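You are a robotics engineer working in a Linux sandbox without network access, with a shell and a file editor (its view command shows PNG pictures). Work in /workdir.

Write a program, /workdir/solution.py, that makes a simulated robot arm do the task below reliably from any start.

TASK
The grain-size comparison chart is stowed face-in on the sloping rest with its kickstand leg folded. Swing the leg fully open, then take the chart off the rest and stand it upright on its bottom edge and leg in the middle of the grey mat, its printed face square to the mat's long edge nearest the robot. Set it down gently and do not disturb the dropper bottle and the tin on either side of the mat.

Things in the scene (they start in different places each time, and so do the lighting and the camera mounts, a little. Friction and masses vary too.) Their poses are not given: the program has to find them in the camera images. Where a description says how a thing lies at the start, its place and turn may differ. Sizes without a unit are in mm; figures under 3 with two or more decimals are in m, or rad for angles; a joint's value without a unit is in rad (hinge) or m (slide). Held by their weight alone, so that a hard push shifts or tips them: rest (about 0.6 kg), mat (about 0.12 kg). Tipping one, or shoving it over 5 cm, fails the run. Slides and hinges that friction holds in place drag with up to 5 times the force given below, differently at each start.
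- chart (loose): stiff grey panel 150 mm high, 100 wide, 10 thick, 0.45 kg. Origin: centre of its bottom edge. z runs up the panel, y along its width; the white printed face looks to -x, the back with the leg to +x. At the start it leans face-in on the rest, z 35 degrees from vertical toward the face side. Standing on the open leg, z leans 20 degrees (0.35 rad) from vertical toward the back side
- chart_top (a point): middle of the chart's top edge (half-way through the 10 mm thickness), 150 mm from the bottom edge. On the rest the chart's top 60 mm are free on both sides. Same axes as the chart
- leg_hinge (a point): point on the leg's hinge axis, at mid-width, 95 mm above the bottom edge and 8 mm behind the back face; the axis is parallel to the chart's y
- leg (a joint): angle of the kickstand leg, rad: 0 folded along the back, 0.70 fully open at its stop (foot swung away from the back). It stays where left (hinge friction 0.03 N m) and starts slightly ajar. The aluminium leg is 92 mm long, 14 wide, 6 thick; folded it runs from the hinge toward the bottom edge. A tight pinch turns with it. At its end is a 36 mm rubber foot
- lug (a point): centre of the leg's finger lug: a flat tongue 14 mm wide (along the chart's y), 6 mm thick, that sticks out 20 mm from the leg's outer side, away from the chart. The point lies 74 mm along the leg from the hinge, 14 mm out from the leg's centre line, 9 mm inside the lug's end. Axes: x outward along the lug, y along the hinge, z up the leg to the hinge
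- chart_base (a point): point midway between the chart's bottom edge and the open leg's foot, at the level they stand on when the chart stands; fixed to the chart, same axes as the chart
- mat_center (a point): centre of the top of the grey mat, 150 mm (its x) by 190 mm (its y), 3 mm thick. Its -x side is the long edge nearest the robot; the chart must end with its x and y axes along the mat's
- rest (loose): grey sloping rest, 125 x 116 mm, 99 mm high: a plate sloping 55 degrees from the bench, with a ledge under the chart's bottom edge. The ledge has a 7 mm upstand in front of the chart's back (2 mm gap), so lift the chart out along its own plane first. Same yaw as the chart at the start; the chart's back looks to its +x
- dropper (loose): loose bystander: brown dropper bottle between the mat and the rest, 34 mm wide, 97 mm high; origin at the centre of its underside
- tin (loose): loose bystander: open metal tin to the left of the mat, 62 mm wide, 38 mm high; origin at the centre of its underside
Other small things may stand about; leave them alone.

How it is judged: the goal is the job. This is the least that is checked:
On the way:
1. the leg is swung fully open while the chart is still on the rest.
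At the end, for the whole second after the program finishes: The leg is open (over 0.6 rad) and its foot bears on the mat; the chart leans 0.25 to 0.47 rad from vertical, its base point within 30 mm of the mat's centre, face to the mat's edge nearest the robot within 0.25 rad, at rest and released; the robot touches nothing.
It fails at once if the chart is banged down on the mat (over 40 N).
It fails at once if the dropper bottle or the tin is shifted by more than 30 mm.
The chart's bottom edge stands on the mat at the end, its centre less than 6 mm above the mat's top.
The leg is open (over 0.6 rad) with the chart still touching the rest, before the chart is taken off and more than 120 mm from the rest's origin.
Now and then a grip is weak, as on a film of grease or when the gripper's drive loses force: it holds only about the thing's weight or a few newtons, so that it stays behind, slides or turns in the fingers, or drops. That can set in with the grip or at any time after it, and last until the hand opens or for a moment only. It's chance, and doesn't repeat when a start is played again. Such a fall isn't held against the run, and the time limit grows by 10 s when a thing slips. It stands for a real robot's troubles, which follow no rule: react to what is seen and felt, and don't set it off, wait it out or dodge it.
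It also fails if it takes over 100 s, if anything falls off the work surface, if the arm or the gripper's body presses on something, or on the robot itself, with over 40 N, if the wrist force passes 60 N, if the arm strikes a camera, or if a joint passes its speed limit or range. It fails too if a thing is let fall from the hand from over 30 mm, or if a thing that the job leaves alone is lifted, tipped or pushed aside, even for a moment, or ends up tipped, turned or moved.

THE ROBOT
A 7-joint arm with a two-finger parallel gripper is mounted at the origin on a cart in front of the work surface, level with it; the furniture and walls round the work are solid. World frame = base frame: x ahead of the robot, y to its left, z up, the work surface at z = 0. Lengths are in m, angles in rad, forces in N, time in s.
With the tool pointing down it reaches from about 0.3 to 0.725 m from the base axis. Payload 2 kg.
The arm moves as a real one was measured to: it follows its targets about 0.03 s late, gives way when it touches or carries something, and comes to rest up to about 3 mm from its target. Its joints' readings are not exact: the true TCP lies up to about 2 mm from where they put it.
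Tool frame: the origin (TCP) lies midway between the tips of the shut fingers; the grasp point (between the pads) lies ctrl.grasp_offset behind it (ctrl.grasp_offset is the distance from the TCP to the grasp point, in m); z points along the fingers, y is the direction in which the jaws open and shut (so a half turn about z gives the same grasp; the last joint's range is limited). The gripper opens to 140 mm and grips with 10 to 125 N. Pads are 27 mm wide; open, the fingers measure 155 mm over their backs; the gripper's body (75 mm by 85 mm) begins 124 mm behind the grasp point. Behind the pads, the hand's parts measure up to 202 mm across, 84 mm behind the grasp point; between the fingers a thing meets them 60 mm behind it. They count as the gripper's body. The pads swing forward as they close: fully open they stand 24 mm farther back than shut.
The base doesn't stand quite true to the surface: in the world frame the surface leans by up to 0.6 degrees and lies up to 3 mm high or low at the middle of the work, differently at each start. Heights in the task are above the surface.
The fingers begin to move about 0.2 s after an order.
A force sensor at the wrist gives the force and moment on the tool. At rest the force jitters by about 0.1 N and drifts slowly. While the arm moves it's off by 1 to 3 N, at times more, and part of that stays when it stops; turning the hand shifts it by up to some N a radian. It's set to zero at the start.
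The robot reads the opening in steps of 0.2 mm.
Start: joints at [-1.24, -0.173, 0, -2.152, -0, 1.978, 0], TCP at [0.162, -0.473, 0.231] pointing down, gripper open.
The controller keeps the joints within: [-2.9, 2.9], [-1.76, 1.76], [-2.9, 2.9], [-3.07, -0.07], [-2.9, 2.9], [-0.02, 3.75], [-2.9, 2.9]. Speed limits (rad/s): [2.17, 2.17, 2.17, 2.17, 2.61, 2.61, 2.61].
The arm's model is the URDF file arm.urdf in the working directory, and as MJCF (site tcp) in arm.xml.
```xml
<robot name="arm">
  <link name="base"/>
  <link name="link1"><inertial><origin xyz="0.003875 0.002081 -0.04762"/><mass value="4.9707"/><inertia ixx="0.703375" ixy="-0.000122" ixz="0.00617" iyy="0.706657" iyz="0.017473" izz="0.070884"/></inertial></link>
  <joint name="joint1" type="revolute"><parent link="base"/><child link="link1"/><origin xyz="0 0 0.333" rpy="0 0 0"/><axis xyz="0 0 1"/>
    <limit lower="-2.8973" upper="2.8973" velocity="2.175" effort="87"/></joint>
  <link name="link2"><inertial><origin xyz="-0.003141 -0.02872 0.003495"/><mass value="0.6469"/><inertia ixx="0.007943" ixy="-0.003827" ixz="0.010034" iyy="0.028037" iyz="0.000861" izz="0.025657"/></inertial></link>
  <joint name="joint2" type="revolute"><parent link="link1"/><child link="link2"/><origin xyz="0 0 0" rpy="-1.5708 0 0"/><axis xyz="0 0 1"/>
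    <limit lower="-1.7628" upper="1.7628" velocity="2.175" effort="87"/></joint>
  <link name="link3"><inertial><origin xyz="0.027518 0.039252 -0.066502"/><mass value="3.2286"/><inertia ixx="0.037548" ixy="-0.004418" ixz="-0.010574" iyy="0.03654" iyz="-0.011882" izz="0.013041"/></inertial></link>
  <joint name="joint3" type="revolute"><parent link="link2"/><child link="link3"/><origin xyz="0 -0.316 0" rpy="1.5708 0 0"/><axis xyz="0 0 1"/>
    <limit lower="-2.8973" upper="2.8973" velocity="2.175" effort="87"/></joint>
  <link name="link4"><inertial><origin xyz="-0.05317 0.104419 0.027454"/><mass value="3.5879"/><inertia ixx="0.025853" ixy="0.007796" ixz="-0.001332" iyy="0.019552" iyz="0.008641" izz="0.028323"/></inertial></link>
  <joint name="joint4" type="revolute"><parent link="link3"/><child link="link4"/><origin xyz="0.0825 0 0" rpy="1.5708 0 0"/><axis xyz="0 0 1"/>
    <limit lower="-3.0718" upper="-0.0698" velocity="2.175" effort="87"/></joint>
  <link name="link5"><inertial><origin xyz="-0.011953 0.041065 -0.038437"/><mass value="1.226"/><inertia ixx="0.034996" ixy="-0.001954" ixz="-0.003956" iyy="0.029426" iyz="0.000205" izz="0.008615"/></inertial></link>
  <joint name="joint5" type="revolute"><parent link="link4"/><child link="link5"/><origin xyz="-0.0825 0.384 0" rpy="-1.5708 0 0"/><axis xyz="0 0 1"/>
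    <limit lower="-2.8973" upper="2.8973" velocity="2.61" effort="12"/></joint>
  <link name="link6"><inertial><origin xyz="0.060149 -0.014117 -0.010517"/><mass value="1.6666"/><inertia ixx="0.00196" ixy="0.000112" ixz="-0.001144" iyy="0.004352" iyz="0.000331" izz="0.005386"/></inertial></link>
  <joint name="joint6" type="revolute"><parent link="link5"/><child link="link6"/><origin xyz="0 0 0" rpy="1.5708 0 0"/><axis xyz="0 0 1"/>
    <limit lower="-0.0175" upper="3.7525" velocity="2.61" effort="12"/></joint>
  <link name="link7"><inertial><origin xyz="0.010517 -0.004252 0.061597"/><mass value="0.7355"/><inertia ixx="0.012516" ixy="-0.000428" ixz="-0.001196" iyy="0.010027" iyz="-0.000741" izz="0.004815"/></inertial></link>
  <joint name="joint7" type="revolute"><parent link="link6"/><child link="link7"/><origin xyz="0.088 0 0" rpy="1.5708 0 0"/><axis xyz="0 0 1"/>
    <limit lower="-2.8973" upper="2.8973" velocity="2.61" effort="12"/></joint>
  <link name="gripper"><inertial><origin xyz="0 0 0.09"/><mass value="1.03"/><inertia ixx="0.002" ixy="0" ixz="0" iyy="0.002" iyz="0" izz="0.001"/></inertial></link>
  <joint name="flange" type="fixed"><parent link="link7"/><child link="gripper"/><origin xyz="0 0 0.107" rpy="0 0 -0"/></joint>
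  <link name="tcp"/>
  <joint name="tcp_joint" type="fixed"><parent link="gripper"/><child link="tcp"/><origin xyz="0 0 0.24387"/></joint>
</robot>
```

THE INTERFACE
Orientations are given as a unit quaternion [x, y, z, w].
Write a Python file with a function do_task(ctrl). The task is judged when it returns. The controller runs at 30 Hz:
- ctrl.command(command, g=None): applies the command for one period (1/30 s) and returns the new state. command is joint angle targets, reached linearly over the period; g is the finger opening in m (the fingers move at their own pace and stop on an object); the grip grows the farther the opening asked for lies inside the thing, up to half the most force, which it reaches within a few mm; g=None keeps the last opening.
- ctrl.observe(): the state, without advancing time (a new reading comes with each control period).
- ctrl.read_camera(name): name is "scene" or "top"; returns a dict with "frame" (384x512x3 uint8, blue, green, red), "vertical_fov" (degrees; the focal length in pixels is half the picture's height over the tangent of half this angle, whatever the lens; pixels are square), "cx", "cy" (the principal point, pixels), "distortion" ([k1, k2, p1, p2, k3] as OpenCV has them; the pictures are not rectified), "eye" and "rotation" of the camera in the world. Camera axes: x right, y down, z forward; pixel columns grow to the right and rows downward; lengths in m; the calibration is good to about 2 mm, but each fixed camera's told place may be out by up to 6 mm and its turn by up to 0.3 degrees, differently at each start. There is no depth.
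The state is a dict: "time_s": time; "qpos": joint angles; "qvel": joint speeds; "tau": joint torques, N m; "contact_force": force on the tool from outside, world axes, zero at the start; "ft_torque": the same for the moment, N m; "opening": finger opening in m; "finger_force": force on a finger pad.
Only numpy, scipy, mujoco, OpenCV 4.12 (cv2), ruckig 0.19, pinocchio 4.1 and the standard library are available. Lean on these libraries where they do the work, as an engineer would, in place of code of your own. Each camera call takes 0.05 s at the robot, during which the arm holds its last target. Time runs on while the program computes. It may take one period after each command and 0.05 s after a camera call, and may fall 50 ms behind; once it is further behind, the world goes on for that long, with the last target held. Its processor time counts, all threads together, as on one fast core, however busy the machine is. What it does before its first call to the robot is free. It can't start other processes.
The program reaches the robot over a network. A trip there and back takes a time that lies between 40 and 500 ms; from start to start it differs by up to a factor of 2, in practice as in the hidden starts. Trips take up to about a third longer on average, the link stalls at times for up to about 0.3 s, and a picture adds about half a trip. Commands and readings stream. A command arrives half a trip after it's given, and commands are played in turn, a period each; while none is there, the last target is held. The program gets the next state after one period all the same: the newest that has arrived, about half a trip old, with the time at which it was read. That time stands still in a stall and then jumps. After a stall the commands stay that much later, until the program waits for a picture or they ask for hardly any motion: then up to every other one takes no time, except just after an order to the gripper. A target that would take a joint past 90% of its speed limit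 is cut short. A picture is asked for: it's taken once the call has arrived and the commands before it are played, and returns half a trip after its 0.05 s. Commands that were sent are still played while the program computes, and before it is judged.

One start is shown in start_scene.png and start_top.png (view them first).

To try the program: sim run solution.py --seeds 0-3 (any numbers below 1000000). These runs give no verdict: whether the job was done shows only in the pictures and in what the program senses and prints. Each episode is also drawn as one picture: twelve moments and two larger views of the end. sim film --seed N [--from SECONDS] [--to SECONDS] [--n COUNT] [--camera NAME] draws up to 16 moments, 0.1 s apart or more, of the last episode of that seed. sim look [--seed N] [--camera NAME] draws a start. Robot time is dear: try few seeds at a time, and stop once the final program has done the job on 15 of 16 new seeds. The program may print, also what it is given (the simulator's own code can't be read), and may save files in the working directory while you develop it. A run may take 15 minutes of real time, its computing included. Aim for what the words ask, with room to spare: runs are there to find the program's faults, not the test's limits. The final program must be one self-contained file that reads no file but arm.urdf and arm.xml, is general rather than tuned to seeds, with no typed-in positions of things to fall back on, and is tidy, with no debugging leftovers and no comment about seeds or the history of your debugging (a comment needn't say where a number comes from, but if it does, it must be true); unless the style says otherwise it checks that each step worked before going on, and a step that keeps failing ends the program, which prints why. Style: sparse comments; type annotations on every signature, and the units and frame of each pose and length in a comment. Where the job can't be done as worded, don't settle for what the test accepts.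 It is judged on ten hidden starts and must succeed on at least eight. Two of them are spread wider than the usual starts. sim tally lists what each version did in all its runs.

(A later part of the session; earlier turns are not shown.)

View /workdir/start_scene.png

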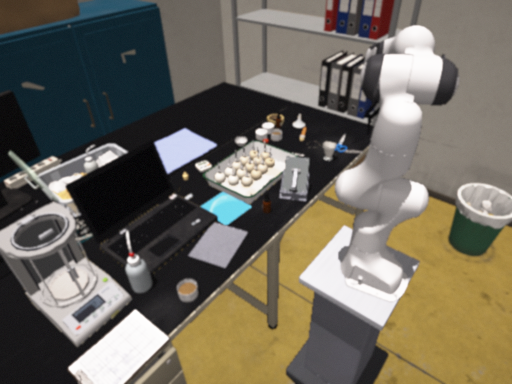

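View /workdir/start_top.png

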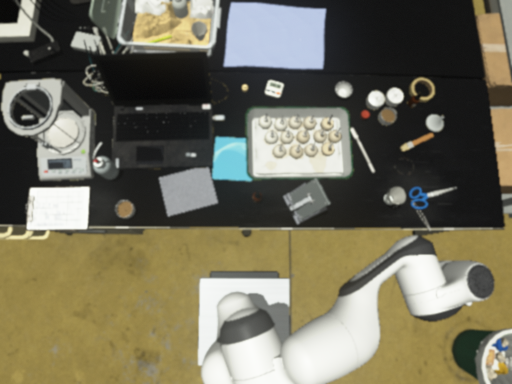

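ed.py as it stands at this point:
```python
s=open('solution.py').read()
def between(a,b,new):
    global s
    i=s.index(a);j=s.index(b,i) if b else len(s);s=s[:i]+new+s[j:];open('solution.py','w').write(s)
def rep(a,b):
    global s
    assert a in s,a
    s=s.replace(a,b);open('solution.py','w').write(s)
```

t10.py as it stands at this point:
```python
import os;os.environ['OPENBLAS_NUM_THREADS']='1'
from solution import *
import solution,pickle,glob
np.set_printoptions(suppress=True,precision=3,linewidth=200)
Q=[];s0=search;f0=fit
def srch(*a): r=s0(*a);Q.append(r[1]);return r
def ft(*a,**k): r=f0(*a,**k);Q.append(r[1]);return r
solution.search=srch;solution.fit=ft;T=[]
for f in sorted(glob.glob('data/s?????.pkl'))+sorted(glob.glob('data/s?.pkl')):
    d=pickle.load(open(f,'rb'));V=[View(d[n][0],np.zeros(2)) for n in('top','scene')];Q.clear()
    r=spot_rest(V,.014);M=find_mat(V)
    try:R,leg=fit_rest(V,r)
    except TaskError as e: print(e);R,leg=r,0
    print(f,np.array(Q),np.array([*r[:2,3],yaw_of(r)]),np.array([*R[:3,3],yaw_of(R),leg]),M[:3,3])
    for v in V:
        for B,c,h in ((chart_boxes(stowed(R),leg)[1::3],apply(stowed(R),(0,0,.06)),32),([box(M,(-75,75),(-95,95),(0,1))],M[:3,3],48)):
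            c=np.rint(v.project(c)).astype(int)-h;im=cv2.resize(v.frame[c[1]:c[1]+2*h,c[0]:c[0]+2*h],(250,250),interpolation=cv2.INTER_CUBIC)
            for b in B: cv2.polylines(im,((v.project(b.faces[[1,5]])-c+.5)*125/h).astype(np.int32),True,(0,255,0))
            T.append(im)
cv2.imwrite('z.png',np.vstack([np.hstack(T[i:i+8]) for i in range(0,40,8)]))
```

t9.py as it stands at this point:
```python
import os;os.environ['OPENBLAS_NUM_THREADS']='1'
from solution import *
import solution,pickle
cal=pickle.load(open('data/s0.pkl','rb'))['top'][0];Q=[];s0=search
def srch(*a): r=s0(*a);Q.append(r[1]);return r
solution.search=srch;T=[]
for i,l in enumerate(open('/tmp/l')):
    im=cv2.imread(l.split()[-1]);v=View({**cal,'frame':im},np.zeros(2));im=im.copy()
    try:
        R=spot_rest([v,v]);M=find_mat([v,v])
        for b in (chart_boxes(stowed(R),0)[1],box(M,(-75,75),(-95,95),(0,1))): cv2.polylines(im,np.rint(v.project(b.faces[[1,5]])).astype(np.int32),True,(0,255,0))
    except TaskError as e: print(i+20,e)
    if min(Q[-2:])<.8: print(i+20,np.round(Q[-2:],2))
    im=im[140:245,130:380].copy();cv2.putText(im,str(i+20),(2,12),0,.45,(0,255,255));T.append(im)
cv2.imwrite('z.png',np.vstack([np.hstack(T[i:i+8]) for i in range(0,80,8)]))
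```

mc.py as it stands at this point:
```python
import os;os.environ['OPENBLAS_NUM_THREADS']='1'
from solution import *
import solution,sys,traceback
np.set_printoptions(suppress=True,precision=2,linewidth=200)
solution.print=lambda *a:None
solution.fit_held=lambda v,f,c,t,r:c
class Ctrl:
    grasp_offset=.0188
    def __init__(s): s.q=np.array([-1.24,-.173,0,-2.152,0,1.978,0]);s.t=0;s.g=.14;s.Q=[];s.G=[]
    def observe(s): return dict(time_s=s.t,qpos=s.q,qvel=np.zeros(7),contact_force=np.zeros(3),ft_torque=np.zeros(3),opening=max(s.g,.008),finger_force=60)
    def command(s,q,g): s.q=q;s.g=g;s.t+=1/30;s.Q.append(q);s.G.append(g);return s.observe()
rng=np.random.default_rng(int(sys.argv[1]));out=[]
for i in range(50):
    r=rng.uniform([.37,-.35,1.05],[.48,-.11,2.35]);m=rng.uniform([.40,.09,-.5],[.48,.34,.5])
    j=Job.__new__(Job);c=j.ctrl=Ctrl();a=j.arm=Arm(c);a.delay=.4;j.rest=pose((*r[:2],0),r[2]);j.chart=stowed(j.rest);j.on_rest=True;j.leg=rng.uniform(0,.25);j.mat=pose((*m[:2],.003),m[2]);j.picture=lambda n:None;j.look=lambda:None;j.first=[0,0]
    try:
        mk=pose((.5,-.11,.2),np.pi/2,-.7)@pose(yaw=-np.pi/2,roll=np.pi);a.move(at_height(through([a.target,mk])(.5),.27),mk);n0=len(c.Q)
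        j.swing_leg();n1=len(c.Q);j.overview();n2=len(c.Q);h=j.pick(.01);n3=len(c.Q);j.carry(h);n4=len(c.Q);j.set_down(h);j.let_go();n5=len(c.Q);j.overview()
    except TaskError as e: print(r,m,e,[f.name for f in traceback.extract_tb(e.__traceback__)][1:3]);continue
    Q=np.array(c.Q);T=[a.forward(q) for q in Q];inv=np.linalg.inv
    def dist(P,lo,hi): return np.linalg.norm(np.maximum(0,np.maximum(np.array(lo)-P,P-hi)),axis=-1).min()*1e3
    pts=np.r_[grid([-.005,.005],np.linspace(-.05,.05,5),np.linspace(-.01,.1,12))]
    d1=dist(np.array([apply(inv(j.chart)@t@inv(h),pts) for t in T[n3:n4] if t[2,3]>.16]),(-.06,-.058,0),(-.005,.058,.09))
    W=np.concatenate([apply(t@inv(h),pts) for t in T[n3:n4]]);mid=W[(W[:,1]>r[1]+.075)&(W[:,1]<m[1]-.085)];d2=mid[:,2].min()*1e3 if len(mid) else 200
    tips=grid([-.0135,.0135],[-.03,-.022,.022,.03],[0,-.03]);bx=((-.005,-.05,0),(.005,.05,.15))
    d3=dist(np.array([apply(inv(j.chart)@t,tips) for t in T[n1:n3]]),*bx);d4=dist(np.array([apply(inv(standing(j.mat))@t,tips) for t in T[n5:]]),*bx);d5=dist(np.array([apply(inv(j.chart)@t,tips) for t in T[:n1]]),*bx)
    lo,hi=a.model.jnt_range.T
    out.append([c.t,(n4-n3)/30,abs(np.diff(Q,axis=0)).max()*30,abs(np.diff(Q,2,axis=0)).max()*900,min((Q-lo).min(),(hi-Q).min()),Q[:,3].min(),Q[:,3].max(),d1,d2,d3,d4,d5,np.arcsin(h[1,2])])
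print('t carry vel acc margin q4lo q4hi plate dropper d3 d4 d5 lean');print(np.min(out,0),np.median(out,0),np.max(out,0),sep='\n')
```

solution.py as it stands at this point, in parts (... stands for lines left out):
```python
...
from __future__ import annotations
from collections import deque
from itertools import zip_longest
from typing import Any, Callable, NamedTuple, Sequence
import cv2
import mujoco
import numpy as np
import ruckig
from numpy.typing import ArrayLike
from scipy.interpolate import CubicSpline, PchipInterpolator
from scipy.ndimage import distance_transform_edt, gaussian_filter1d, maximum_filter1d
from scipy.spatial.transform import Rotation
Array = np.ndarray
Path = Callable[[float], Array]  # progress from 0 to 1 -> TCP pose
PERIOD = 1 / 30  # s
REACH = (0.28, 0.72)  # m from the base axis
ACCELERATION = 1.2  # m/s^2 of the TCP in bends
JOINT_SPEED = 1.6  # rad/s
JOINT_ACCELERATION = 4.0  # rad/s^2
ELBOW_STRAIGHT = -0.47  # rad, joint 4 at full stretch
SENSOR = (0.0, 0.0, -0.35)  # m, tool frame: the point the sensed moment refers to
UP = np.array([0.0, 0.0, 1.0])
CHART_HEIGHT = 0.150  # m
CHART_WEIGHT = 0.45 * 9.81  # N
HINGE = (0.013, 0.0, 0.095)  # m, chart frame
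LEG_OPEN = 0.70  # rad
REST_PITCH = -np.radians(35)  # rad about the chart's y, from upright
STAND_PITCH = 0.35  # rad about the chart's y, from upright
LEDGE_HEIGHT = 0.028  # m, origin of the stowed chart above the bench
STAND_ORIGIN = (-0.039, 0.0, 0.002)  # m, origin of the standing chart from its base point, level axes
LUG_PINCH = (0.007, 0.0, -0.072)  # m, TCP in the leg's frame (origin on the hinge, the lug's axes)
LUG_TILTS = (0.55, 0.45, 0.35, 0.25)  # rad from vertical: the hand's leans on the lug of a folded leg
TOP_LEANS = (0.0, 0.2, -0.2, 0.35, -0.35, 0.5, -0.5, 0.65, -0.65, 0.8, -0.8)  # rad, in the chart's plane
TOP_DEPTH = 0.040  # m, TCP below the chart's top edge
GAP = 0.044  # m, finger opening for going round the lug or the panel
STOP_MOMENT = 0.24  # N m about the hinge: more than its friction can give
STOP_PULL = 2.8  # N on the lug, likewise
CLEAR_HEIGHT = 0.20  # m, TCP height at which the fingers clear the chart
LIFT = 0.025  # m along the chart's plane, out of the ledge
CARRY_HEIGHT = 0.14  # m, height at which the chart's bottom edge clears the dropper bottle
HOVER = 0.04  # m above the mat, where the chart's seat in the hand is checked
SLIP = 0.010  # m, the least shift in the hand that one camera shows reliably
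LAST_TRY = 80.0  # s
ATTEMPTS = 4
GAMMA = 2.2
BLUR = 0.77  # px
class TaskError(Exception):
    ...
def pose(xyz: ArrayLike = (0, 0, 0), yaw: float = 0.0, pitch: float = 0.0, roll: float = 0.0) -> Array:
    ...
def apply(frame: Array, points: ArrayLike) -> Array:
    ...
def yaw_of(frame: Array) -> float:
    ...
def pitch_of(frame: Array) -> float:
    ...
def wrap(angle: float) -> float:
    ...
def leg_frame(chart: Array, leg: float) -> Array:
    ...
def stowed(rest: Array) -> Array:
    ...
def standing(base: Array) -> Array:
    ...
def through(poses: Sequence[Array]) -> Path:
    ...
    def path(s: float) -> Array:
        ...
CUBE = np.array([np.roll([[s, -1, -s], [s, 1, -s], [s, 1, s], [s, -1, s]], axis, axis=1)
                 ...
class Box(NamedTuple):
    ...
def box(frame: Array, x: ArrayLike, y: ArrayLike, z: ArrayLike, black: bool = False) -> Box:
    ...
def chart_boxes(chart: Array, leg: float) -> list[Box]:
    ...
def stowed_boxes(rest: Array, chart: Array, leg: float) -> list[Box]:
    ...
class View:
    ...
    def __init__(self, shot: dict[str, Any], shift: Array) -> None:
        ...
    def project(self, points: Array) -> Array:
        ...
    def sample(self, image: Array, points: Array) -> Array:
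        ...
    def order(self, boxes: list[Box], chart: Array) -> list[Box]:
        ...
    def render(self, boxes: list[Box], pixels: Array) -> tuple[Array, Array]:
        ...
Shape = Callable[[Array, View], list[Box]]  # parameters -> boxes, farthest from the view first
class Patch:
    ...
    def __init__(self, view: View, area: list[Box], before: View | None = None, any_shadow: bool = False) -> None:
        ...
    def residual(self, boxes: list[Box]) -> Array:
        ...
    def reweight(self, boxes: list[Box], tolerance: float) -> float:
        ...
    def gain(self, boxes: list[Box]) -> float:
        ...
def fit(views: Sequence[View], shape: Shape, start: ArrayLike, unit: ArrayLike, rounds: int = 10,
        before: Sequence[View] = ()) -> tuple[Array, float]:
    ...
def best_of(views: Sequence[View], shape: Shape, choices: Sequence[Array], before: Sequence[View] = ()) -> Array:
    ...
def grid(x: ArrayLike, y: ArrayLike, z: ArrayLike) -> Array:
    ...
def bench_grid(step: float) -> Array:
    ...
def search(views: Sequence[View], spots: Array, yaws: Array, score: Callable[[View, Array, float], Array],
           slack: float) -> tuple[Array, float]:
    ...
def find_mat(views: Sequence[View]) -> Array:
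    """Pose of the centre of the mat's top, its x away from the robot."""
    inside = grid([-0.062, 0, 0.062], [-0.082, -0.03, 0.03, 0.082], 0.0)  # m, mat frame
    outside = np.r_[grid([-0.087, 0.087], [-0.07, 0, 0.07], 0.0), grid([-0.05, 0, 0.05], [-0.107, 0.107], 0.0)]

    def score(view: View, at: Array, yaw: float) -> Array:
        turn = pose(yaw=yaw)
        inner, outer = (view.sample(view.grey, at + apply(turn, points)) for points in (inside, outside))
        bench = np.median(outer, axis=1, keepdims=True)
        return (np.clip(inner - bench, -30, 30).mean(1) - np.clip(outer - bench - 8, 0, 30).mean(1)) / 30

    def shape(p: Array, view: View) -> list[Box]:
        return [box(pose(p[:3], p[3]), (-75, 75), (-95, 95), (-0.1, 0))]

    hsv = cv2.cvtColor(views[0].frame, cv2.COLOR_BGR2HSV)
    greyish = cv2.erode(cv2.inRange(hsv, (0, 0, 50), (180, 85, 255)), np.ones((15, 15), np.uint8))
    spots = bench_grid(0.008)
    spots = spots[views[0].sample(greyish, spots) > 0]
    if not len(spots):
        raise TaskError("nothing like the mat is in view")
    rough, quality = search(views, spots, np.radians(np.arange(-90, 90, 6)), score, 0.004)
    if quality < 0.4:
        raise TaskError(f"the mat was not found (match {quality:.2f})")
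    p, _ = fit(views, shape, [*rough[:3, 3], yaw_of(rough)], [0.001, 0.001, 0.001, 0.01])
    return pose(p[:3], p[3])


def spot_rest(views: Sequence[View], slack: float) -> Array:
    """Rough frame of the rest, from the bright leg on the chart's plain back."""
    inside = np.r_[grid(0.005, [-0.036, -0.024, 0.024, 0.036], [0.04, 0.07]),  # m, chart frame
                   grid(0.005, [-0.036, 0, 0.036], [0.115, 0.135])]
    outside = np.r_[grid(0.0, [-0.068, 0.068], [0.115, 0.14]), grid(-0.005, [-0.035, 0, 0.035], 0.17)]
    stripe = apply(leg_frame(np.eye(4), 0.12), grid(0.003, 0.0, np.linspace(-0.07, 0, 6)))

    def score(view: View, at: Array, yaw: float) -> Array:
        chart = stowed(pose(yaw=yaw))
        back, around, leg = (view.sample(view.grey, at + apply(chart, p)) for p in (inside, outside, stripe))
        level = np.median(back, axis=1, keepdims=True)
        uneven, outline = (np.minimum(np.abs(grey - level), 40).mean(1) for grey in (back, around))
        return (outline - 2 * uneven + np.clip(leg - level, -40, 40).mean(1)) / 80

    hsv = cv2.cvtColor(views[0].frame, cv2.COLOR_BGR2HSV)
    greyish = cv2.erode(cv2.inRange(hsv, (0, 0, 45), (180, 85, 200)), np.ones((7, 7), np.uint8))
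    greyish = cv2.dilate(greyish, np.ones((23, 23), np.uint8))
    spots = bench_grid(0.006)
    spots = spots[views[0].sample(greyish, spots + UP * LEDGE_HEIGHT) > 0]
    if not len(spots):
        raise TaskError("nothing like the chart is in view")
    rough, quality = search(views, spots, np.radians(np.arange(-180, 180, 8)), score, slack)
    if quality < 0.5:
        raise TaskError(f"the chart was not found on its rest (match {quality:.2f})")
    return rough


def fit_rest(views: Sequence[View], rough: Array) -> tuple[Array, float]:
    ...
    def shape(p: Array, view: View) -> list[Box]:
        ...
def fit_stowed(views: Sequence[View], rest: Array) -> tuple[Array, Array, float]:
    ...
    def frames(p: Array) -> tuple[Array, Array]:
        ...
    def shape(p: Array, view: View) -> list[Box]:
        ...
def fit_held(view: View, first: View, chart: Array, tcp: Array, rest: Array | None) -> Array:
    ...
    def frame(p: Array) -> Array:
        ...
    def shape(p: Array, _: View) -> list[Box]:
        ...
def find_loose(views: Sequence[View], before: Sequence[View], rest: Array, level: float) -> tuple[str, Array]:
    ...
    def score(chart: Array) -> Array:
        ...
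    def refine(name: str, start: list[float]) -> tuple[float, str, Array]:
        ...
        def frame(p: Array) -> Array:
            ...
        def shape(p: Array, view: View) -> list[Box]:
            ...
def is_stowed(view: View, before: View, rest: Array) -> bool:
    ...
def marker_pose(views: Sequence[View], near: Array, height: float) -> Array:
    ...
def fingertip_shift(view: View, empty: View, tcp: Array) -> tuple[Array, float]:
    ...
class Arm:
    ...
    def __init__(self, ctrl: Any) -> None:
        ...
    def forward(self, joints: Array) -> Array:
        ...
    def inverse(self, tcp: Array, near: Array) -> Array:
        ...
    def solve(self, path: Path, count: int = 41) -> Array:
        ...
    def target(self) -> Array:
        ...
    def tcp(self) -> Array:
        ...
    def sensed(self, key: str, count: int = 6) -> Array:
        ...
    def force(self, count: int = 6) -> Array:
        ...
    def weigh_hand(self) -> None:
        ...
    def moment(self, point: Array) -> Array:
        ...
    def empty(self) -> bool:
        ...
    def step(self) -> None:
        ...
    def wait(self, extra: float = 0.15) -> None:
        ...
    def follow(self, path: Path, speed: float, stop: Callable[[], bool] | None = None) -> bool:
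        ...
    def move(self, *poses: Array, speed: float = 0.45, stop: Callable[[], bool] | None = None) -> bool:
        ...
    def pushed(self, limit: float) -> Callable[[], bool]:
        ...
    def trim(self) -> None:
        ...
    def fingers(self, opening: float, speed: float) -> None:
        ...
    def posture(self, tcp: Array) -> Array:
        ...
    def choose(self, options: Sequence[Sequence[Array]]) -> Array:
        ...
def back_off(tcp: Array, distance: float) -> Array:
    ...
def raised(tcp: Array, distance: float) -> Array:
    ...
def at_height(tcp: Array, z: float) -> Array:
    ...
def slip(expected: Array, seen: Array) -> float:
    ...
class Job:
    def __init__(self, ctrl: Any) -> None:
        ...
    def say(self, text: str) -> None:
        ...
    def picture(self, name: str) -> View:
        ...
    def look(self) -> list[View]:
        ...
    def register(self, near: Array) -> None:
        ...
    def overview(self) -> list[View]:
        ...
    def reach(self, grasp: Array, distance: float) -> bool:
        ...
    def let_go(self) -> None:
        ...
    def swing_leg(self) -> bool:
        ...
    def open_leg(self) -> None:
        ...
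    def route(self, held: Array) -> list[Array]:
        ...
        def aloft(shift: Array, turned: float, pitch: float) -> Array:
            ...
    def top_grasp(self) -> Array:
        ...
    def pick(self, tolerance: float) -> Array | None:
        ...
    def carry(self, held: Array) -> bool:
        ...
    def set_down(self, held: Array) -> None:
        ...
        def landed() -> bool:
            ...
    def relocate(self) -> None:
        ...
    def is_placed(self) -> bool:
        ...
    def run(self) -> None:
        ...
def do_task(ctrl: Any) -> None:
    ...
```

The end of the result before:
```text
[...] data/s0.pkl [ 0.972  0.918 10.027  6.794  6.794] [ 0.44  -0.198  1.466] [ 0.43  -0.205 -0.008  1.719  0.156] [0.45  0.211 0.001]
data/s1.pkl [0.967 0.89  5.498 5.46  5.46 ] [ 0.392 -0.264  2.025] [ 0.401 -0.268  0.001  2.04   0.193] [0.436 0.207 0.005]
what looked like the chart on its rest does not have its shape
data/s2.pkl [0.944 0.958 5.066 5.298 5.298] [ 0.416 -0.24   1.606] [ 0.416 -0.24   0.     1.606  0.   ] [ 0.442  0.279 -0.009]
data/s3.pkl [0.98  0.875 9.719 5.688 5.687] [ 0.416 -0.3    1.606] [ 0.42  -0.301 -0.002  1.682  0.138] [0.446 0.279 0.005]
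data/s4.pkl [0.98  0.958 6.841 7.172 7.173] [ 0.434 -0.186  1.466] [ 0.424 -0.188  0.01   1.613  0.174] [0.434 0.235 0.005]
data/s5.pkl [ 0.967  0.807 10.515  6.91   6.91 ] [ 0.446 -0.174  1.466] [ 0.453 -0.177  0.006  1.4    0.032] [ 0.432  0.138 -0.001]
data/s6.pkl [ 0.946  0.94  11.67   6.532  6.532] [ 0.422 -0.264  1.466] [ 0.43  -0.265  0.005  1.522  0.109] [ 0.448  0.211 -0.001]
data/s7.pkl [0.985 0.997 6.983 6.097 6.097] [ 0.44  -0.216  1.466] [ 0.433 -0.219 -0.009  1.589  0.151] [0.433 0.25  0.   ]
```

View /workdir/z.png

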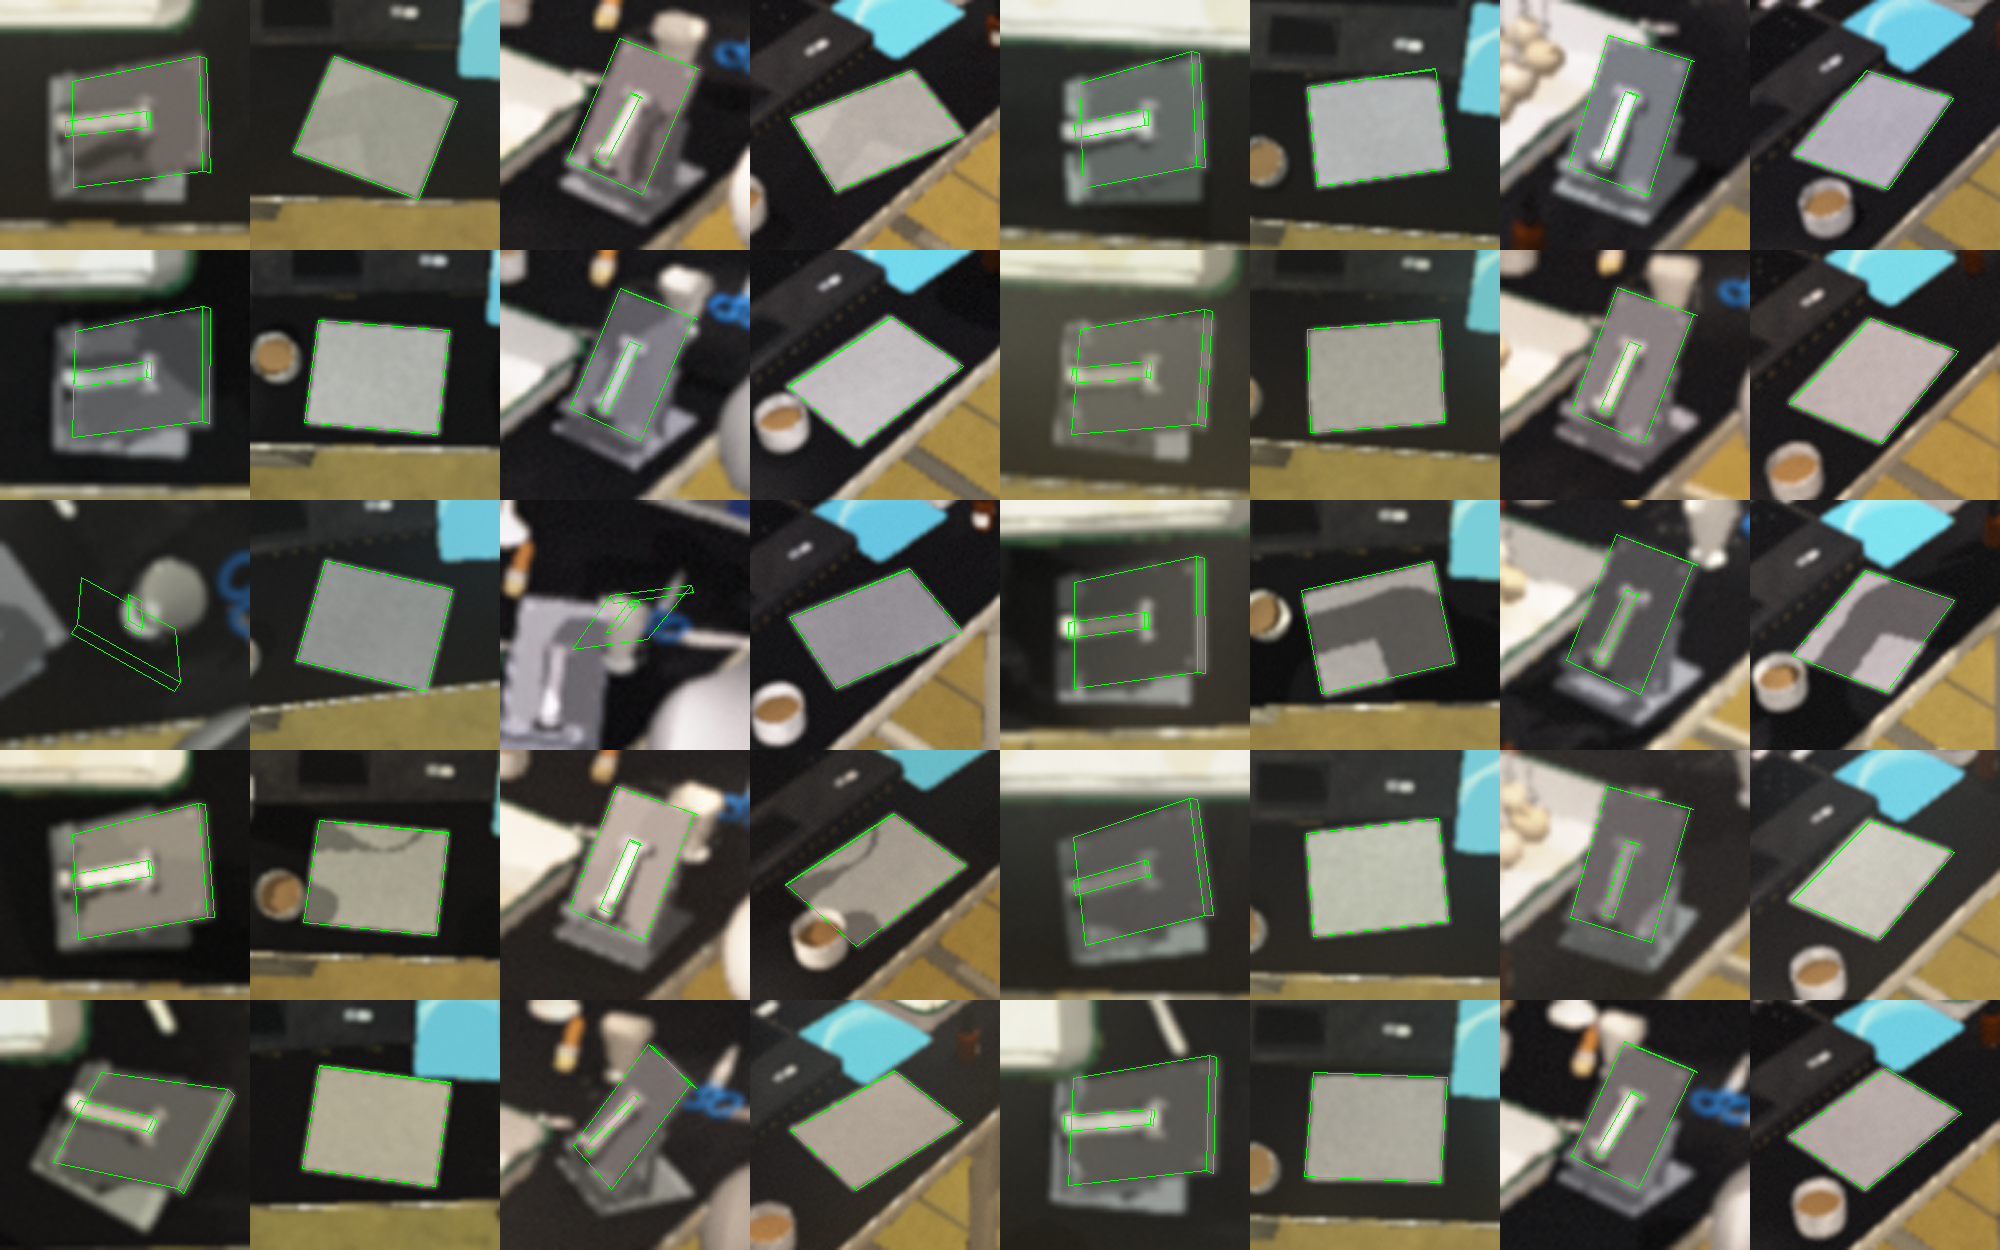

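```bash
cd /workdir; python3 - <<'E'
from ed import *
between('    inside = np.r_[grid(0.005, [-0.036','    hsv = cv2.cvtColor(views[0].frame, cv2.COLOR_BGR2HSV)\n    greyish = cv2.erode(cv2.inRange(hsv, (0, 0, 45)','''    # Points in m in the chart frame. Only neighbours are compared, as shadows may cross the chart.
    stripe = apply(leg_frame(np.eye(4), 0.1), grid(0.003, 0.0, np.linspace(-0.07, -0.008, 6)))
    inner, outer = (np.r_[grid(x, [-y, y], [0.112, 0.135]), grid(x, [-0.028, 0.028], z)]
                    for x, y, z in ((0.005, 0.038, 0.137), (-0.003, 0.066, 0.168)))
    beside = np.array([0, 0.021, 0])
    middle = grid(0.005, [-0.015, 0, 0.015], [0.118, 0.13])
    points = np.r_[stripe, stripe + beside, stripe - beside, middle, inner, outer]

    def score(view: View, at: Array, yaw: float) -> Array:
        grey = view.sample(view.grey, at + apply(stowed(pose(yaw=yaw)), points))
        leg, left, right, back, rim, around = np.split(grey, 6, axis=1)
        ridge = np.clip(leg - np.maximum(left, right), -30, 30)
        outline = np.minimum(np.abs(rim - around), 30)
        uneven = np.minimum(np.abs(left - right), 30) + np.minimum(np.abs(rim - back), 30)
        dark = np.clip(60 - np.minimum(np.minimum(left, right), rim), 0, 30)
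        return (ridge + outline - 0.4 * uneven - dark).mean(1) / 60

''')
rep('quality < 0.5:','quality < 0.45:')
E
python3 t10.py; cp z.png z2.png; sed -i 's/spot_rest(\[v,v\])/spot_rest([v,v],0.)/' t9.py; python3 t9.py > /tmp/t9 &
sed -i 's/\[.37,-.35,1.05\],\[.48,-.11,2.35\]/[.39,-.42,.95],[.47,-.28,2.25]/' mc.py; for i in 1 2 3; do python3 mc.py $i > /tmp/mc$i 2>&1 & done; wait; cat /tmp/t9 /tmp/mc[123]
```

View /workdir/z2.png

View /workdir/z.png

```text
data/s07704.pkl [ 0.886  0.943  5.494 11.057 11.094] [ 0.416 -0.282  1.606] [ 0.409 -0.284 -0.004  1.569  0.168] [ 0.429  0.237 -0.002]
data/s18306.pkl [0.903 0.961 8.935 6.826 6.826] [ 0.41  -0.144  1.606] [ 0.418 -0.145 -0.     1.658  0.116] [ 0.476  0.238 -0.002]
data/s38721.pkl [ 0.836  0.928  4.947 10.153 10.152] [ 0.422 -0.282  1.466] [ 0.424 -0.287  0.005  1.527  0.045] [0.432 0.278 0.004]
data/s41757.pkl [0.928 0.982 6.172 6.677 6.677] [ 0.41  -0.246  1.606] [ 0.415 -0.248  0.005  1.525  0.103] [0.43  0.249 0.005]
what looked like the chart on its rest does not have its shape
data/s58425.pkl [ 0.682  0.917  2.981 16.068 16.393] [ 0.392 -0.3    2.025] [ 0.392 -0.3    0.     2.025  0.   ] [0.431 0.232 0.001]
data/s61140.pkl [ 0.932  0.954 18.662  6.078  6.079] [ 0.422 -0.216  1.466] [ 0.416 -0.218  0.008  1.527  0.134] [0.44  0.221 0.005]
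data/s64180.pkl [ 0.931  0.875 15.086  8.139  8.139] [ 0.416 -0.294  1.606] [ 0.42  -0.296 -0.     1.616  0.101] [ 0.449  0.286 -0.005]
data/s71767.pkl [0.968 0.974 5.958 5.939 5.943] [ 0.422 -0.174  1.745] [ 0.427 -0.179  0.005  1.686  0.095] [0.477 0.229 0.   ]
data/s74144.pkl [0.935 0.911 4.349 6.097 6.094] [ 0.452 -0.378  1.047] [ 0.457 -0.387 -0.004  1.029  0.143] [0.442 0.182 0.003]
data/s84087.pkl [0.962 0.932 7.214 6.259 6.266] [ 0.452 -0.372  1.466] [ 0.453 -0.37   0.008  1.497  0.21 ] [0.457 0.23  0.006]
data/s0.pkl [ 0.969  0.918 10.027  6.794  6.794] [ 0.434 -0.198  1.606] [ 0.43  -0.205 -0.008  1.719  0.156] [0.45  0.211 0.001]
data/s1.pkl [0.958 0.89  5.498 5.46  5.46 ] [ 0.398 -0.264  2.025] [ 0.401 -0.268  0.001  2.04   0.193] [0.436 0.207 0.005]
what looked like the chart on its rest does not have its shape
data/s2.pkl [0.95  0.958 5.066 5.298 5.298] [ 0.416 -0.24   1.606] [ 0.416 -0.24   0.     1.606  0.   ] [ 0.442  0.279 -0.009]
data/s3.pkl [0.976 0.875 9.719 5.687 5.687] [ 0.422 -0.3    1.606] [ 0.42  -0.301 -0.002  1.682  0.138] [0.446 0.279 0.005]
data/s4.pkl [0.95  0.958 6.841 7.173 7.173] [ 0.416 -0.186  1.606] [ 0.424 -0.188  0.01   1.614  0.174] [0.434 0.235 0.005]
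data/s5.pkl [ 0.952  0.807 10.515  6.909  6.909] [ 0.446 -0.18   1.466] [ 0.453 -0.177  0.006  1.4    0.032] [ 0.432  0.138 -0.001]
data/s6.pkl [ 0.933  0.94  11.67   6.532  6.532] [ 0.422 -0.264  1.606] [ 0.43  -0.265  0.005  1.522  0.109] [ 0.448  0.211 -0.001]
data/s7.pkl [0.955 0.997 6.983 6.097 6.097] [ 0.434 -0.21   1.606] [ 0.433 -0.219 -0.009  1.589  0.151] [0.433 0.25  0.   ]
68 [0.79 0.92]
70 [0.72 0.92]
[ 0.41 -0.35  2.22] [0.48 0.27 0.04] no grasp is within the arm's reach ['pick', 'top_grasp']
[ 0.44 -0.38  2.04] [0.44 0.22 0.25] no grasp is within the arm's reach ['pick', 'top_grasp']
[ 0.4  -0.35  2.11] [ 0.43  0.24 -0.48] no grasp is within the arm's reach ['pick', 'top_grasp']
[ 0.46 -0.41  2.02] [ 0.41  0.18 -0.18] no grasp is within the arm's reach ['pick', 'top_grasp']
[ 0.43 -0.36  2.19] [0.48 0.29 0.17] no grasp is within the arm's reach ['pick', 'top_grasp']
[ 0.42 -0.36  2.1 ] [0.43 0.1  0.33] the arm cannot reach [ 0.45 -0.16  0.25] ['carry', 'move']
[ 0.45 -0.4   2.  ] [0.47 0.13 0.13] the arm cannot reach [ 0.48 -0.16  0.25] ['carry', 'move']
t carry vel acc margin q4lo q4hi plate dropper d3 d4 d5 lean
[ 42.77   3.77   1.56   4.13   0.17  -2.9   -1.67   2.47 105.99  13.67  12.21  10.13  -0.65]
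[ 43.8    4.4    1.64   5.31   0.44  -2.62  -1.36   4.95 123.59  16.99  12.21  16.42  -0.35]
[ 45.5    5.53   1.71  10.85   0.78  -2.29  -0.85   8.12 126.25  17.    14.01  23.91   0.  ]
[ 0.41 -0.38  2.01] [0.41 0.24 0.23] no grasp is within the arm's reach ['pick', 'top_grasp']
[ 0.4  -0.42  2.03] [ 0.41  0.2  -0.01] no grasp is within the arm's reach ['pick', 'top_grasp']
[ 0.43 -0.33  2.12] [ 0.47  0.29 -0.45] the arm cannot reach [0.49 0.3  0.16] ['overview', 'move']
[ 0.4  -0.42  2.13] [ 0.45  0.14 -0.24] no grasp is within the arm's reach ['pick', 'top_grasp']
[ 0.46 -0.4   2.21] [0.48 0.15 0.14] no grasp is within the arm's reach ['pick', 'top_grasp']
[ 0.46 -0.37  2.05] [ 0.4   0.22 -0.24] no grasp is within the arm's reach ['pick', 'top_grasp']
t carry vel acc margin q4lo q4hi plate dropper d3 d4 d5 lean
[ 42.67   3.77   1.57   3.93   0.14  -2.94  -1.62   1.7  102.5   13.74  12.21   9.72  -0.65]
[ 43.87   4.38   1.63   4.77   0.48  -2.54  -1.36   4.99 120.35  17.    12.44  18.64  -0.27]
[ 45.57   5.67   1.7   13.6    0.82  -2.25  -0.72   8.31 127.61  17.    14.01  24.06   0.  ]
[ 0.41 -0.39  2.07] [ 0.41  0.16 -0.01] no grasp is within the arm's reach ['pick', 'top_grasp']
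[ 0.44 -0.4   1.95] [ 0.48  0.22 -0.49] the arm cannot reach [0.49 0.23 0.13] ['let_go', 'move']
[ 0.45 -0.42  2.  ] [0.43 0.2  0.06] no grasp is within the arm's reach ['pick', 'top_grasp']
[ 0.46 -0.39  2.09] [0.44 0.29 0.3 ] no grasp is within the arm's reach ['pick', 'top_grasp']
[ 0.41 -0.39  2.24] [0.4  0.26 0.38] no grasp is within the arm's reach ['pick', 'top_grasp']
[ 0.47 -0.41  2.17] [ 0.43  0.27 -0.5 ] no grasp is within the arm's reach ['pick', 'top_grasp']
t carry vel acc margin q4lo q4hi plate dropper d3 d4 d5 lean
[ 42.53   3.63   1.58   3.97   0.12  -2.95  -1.68   1.87 104.02  13.69  12.21   9.64  -0.65]
[ 44.08   4.37   1.64   5.36   0.47  -2.56  -1.32   4.29 122.07  16.99  12.21  17.02  -0.35]
[ 45.7    5.3    1.71  13.3    0.73  -2.34  -0.79   8.35 127.52  17.    14.01  23.73   0.  ]
```

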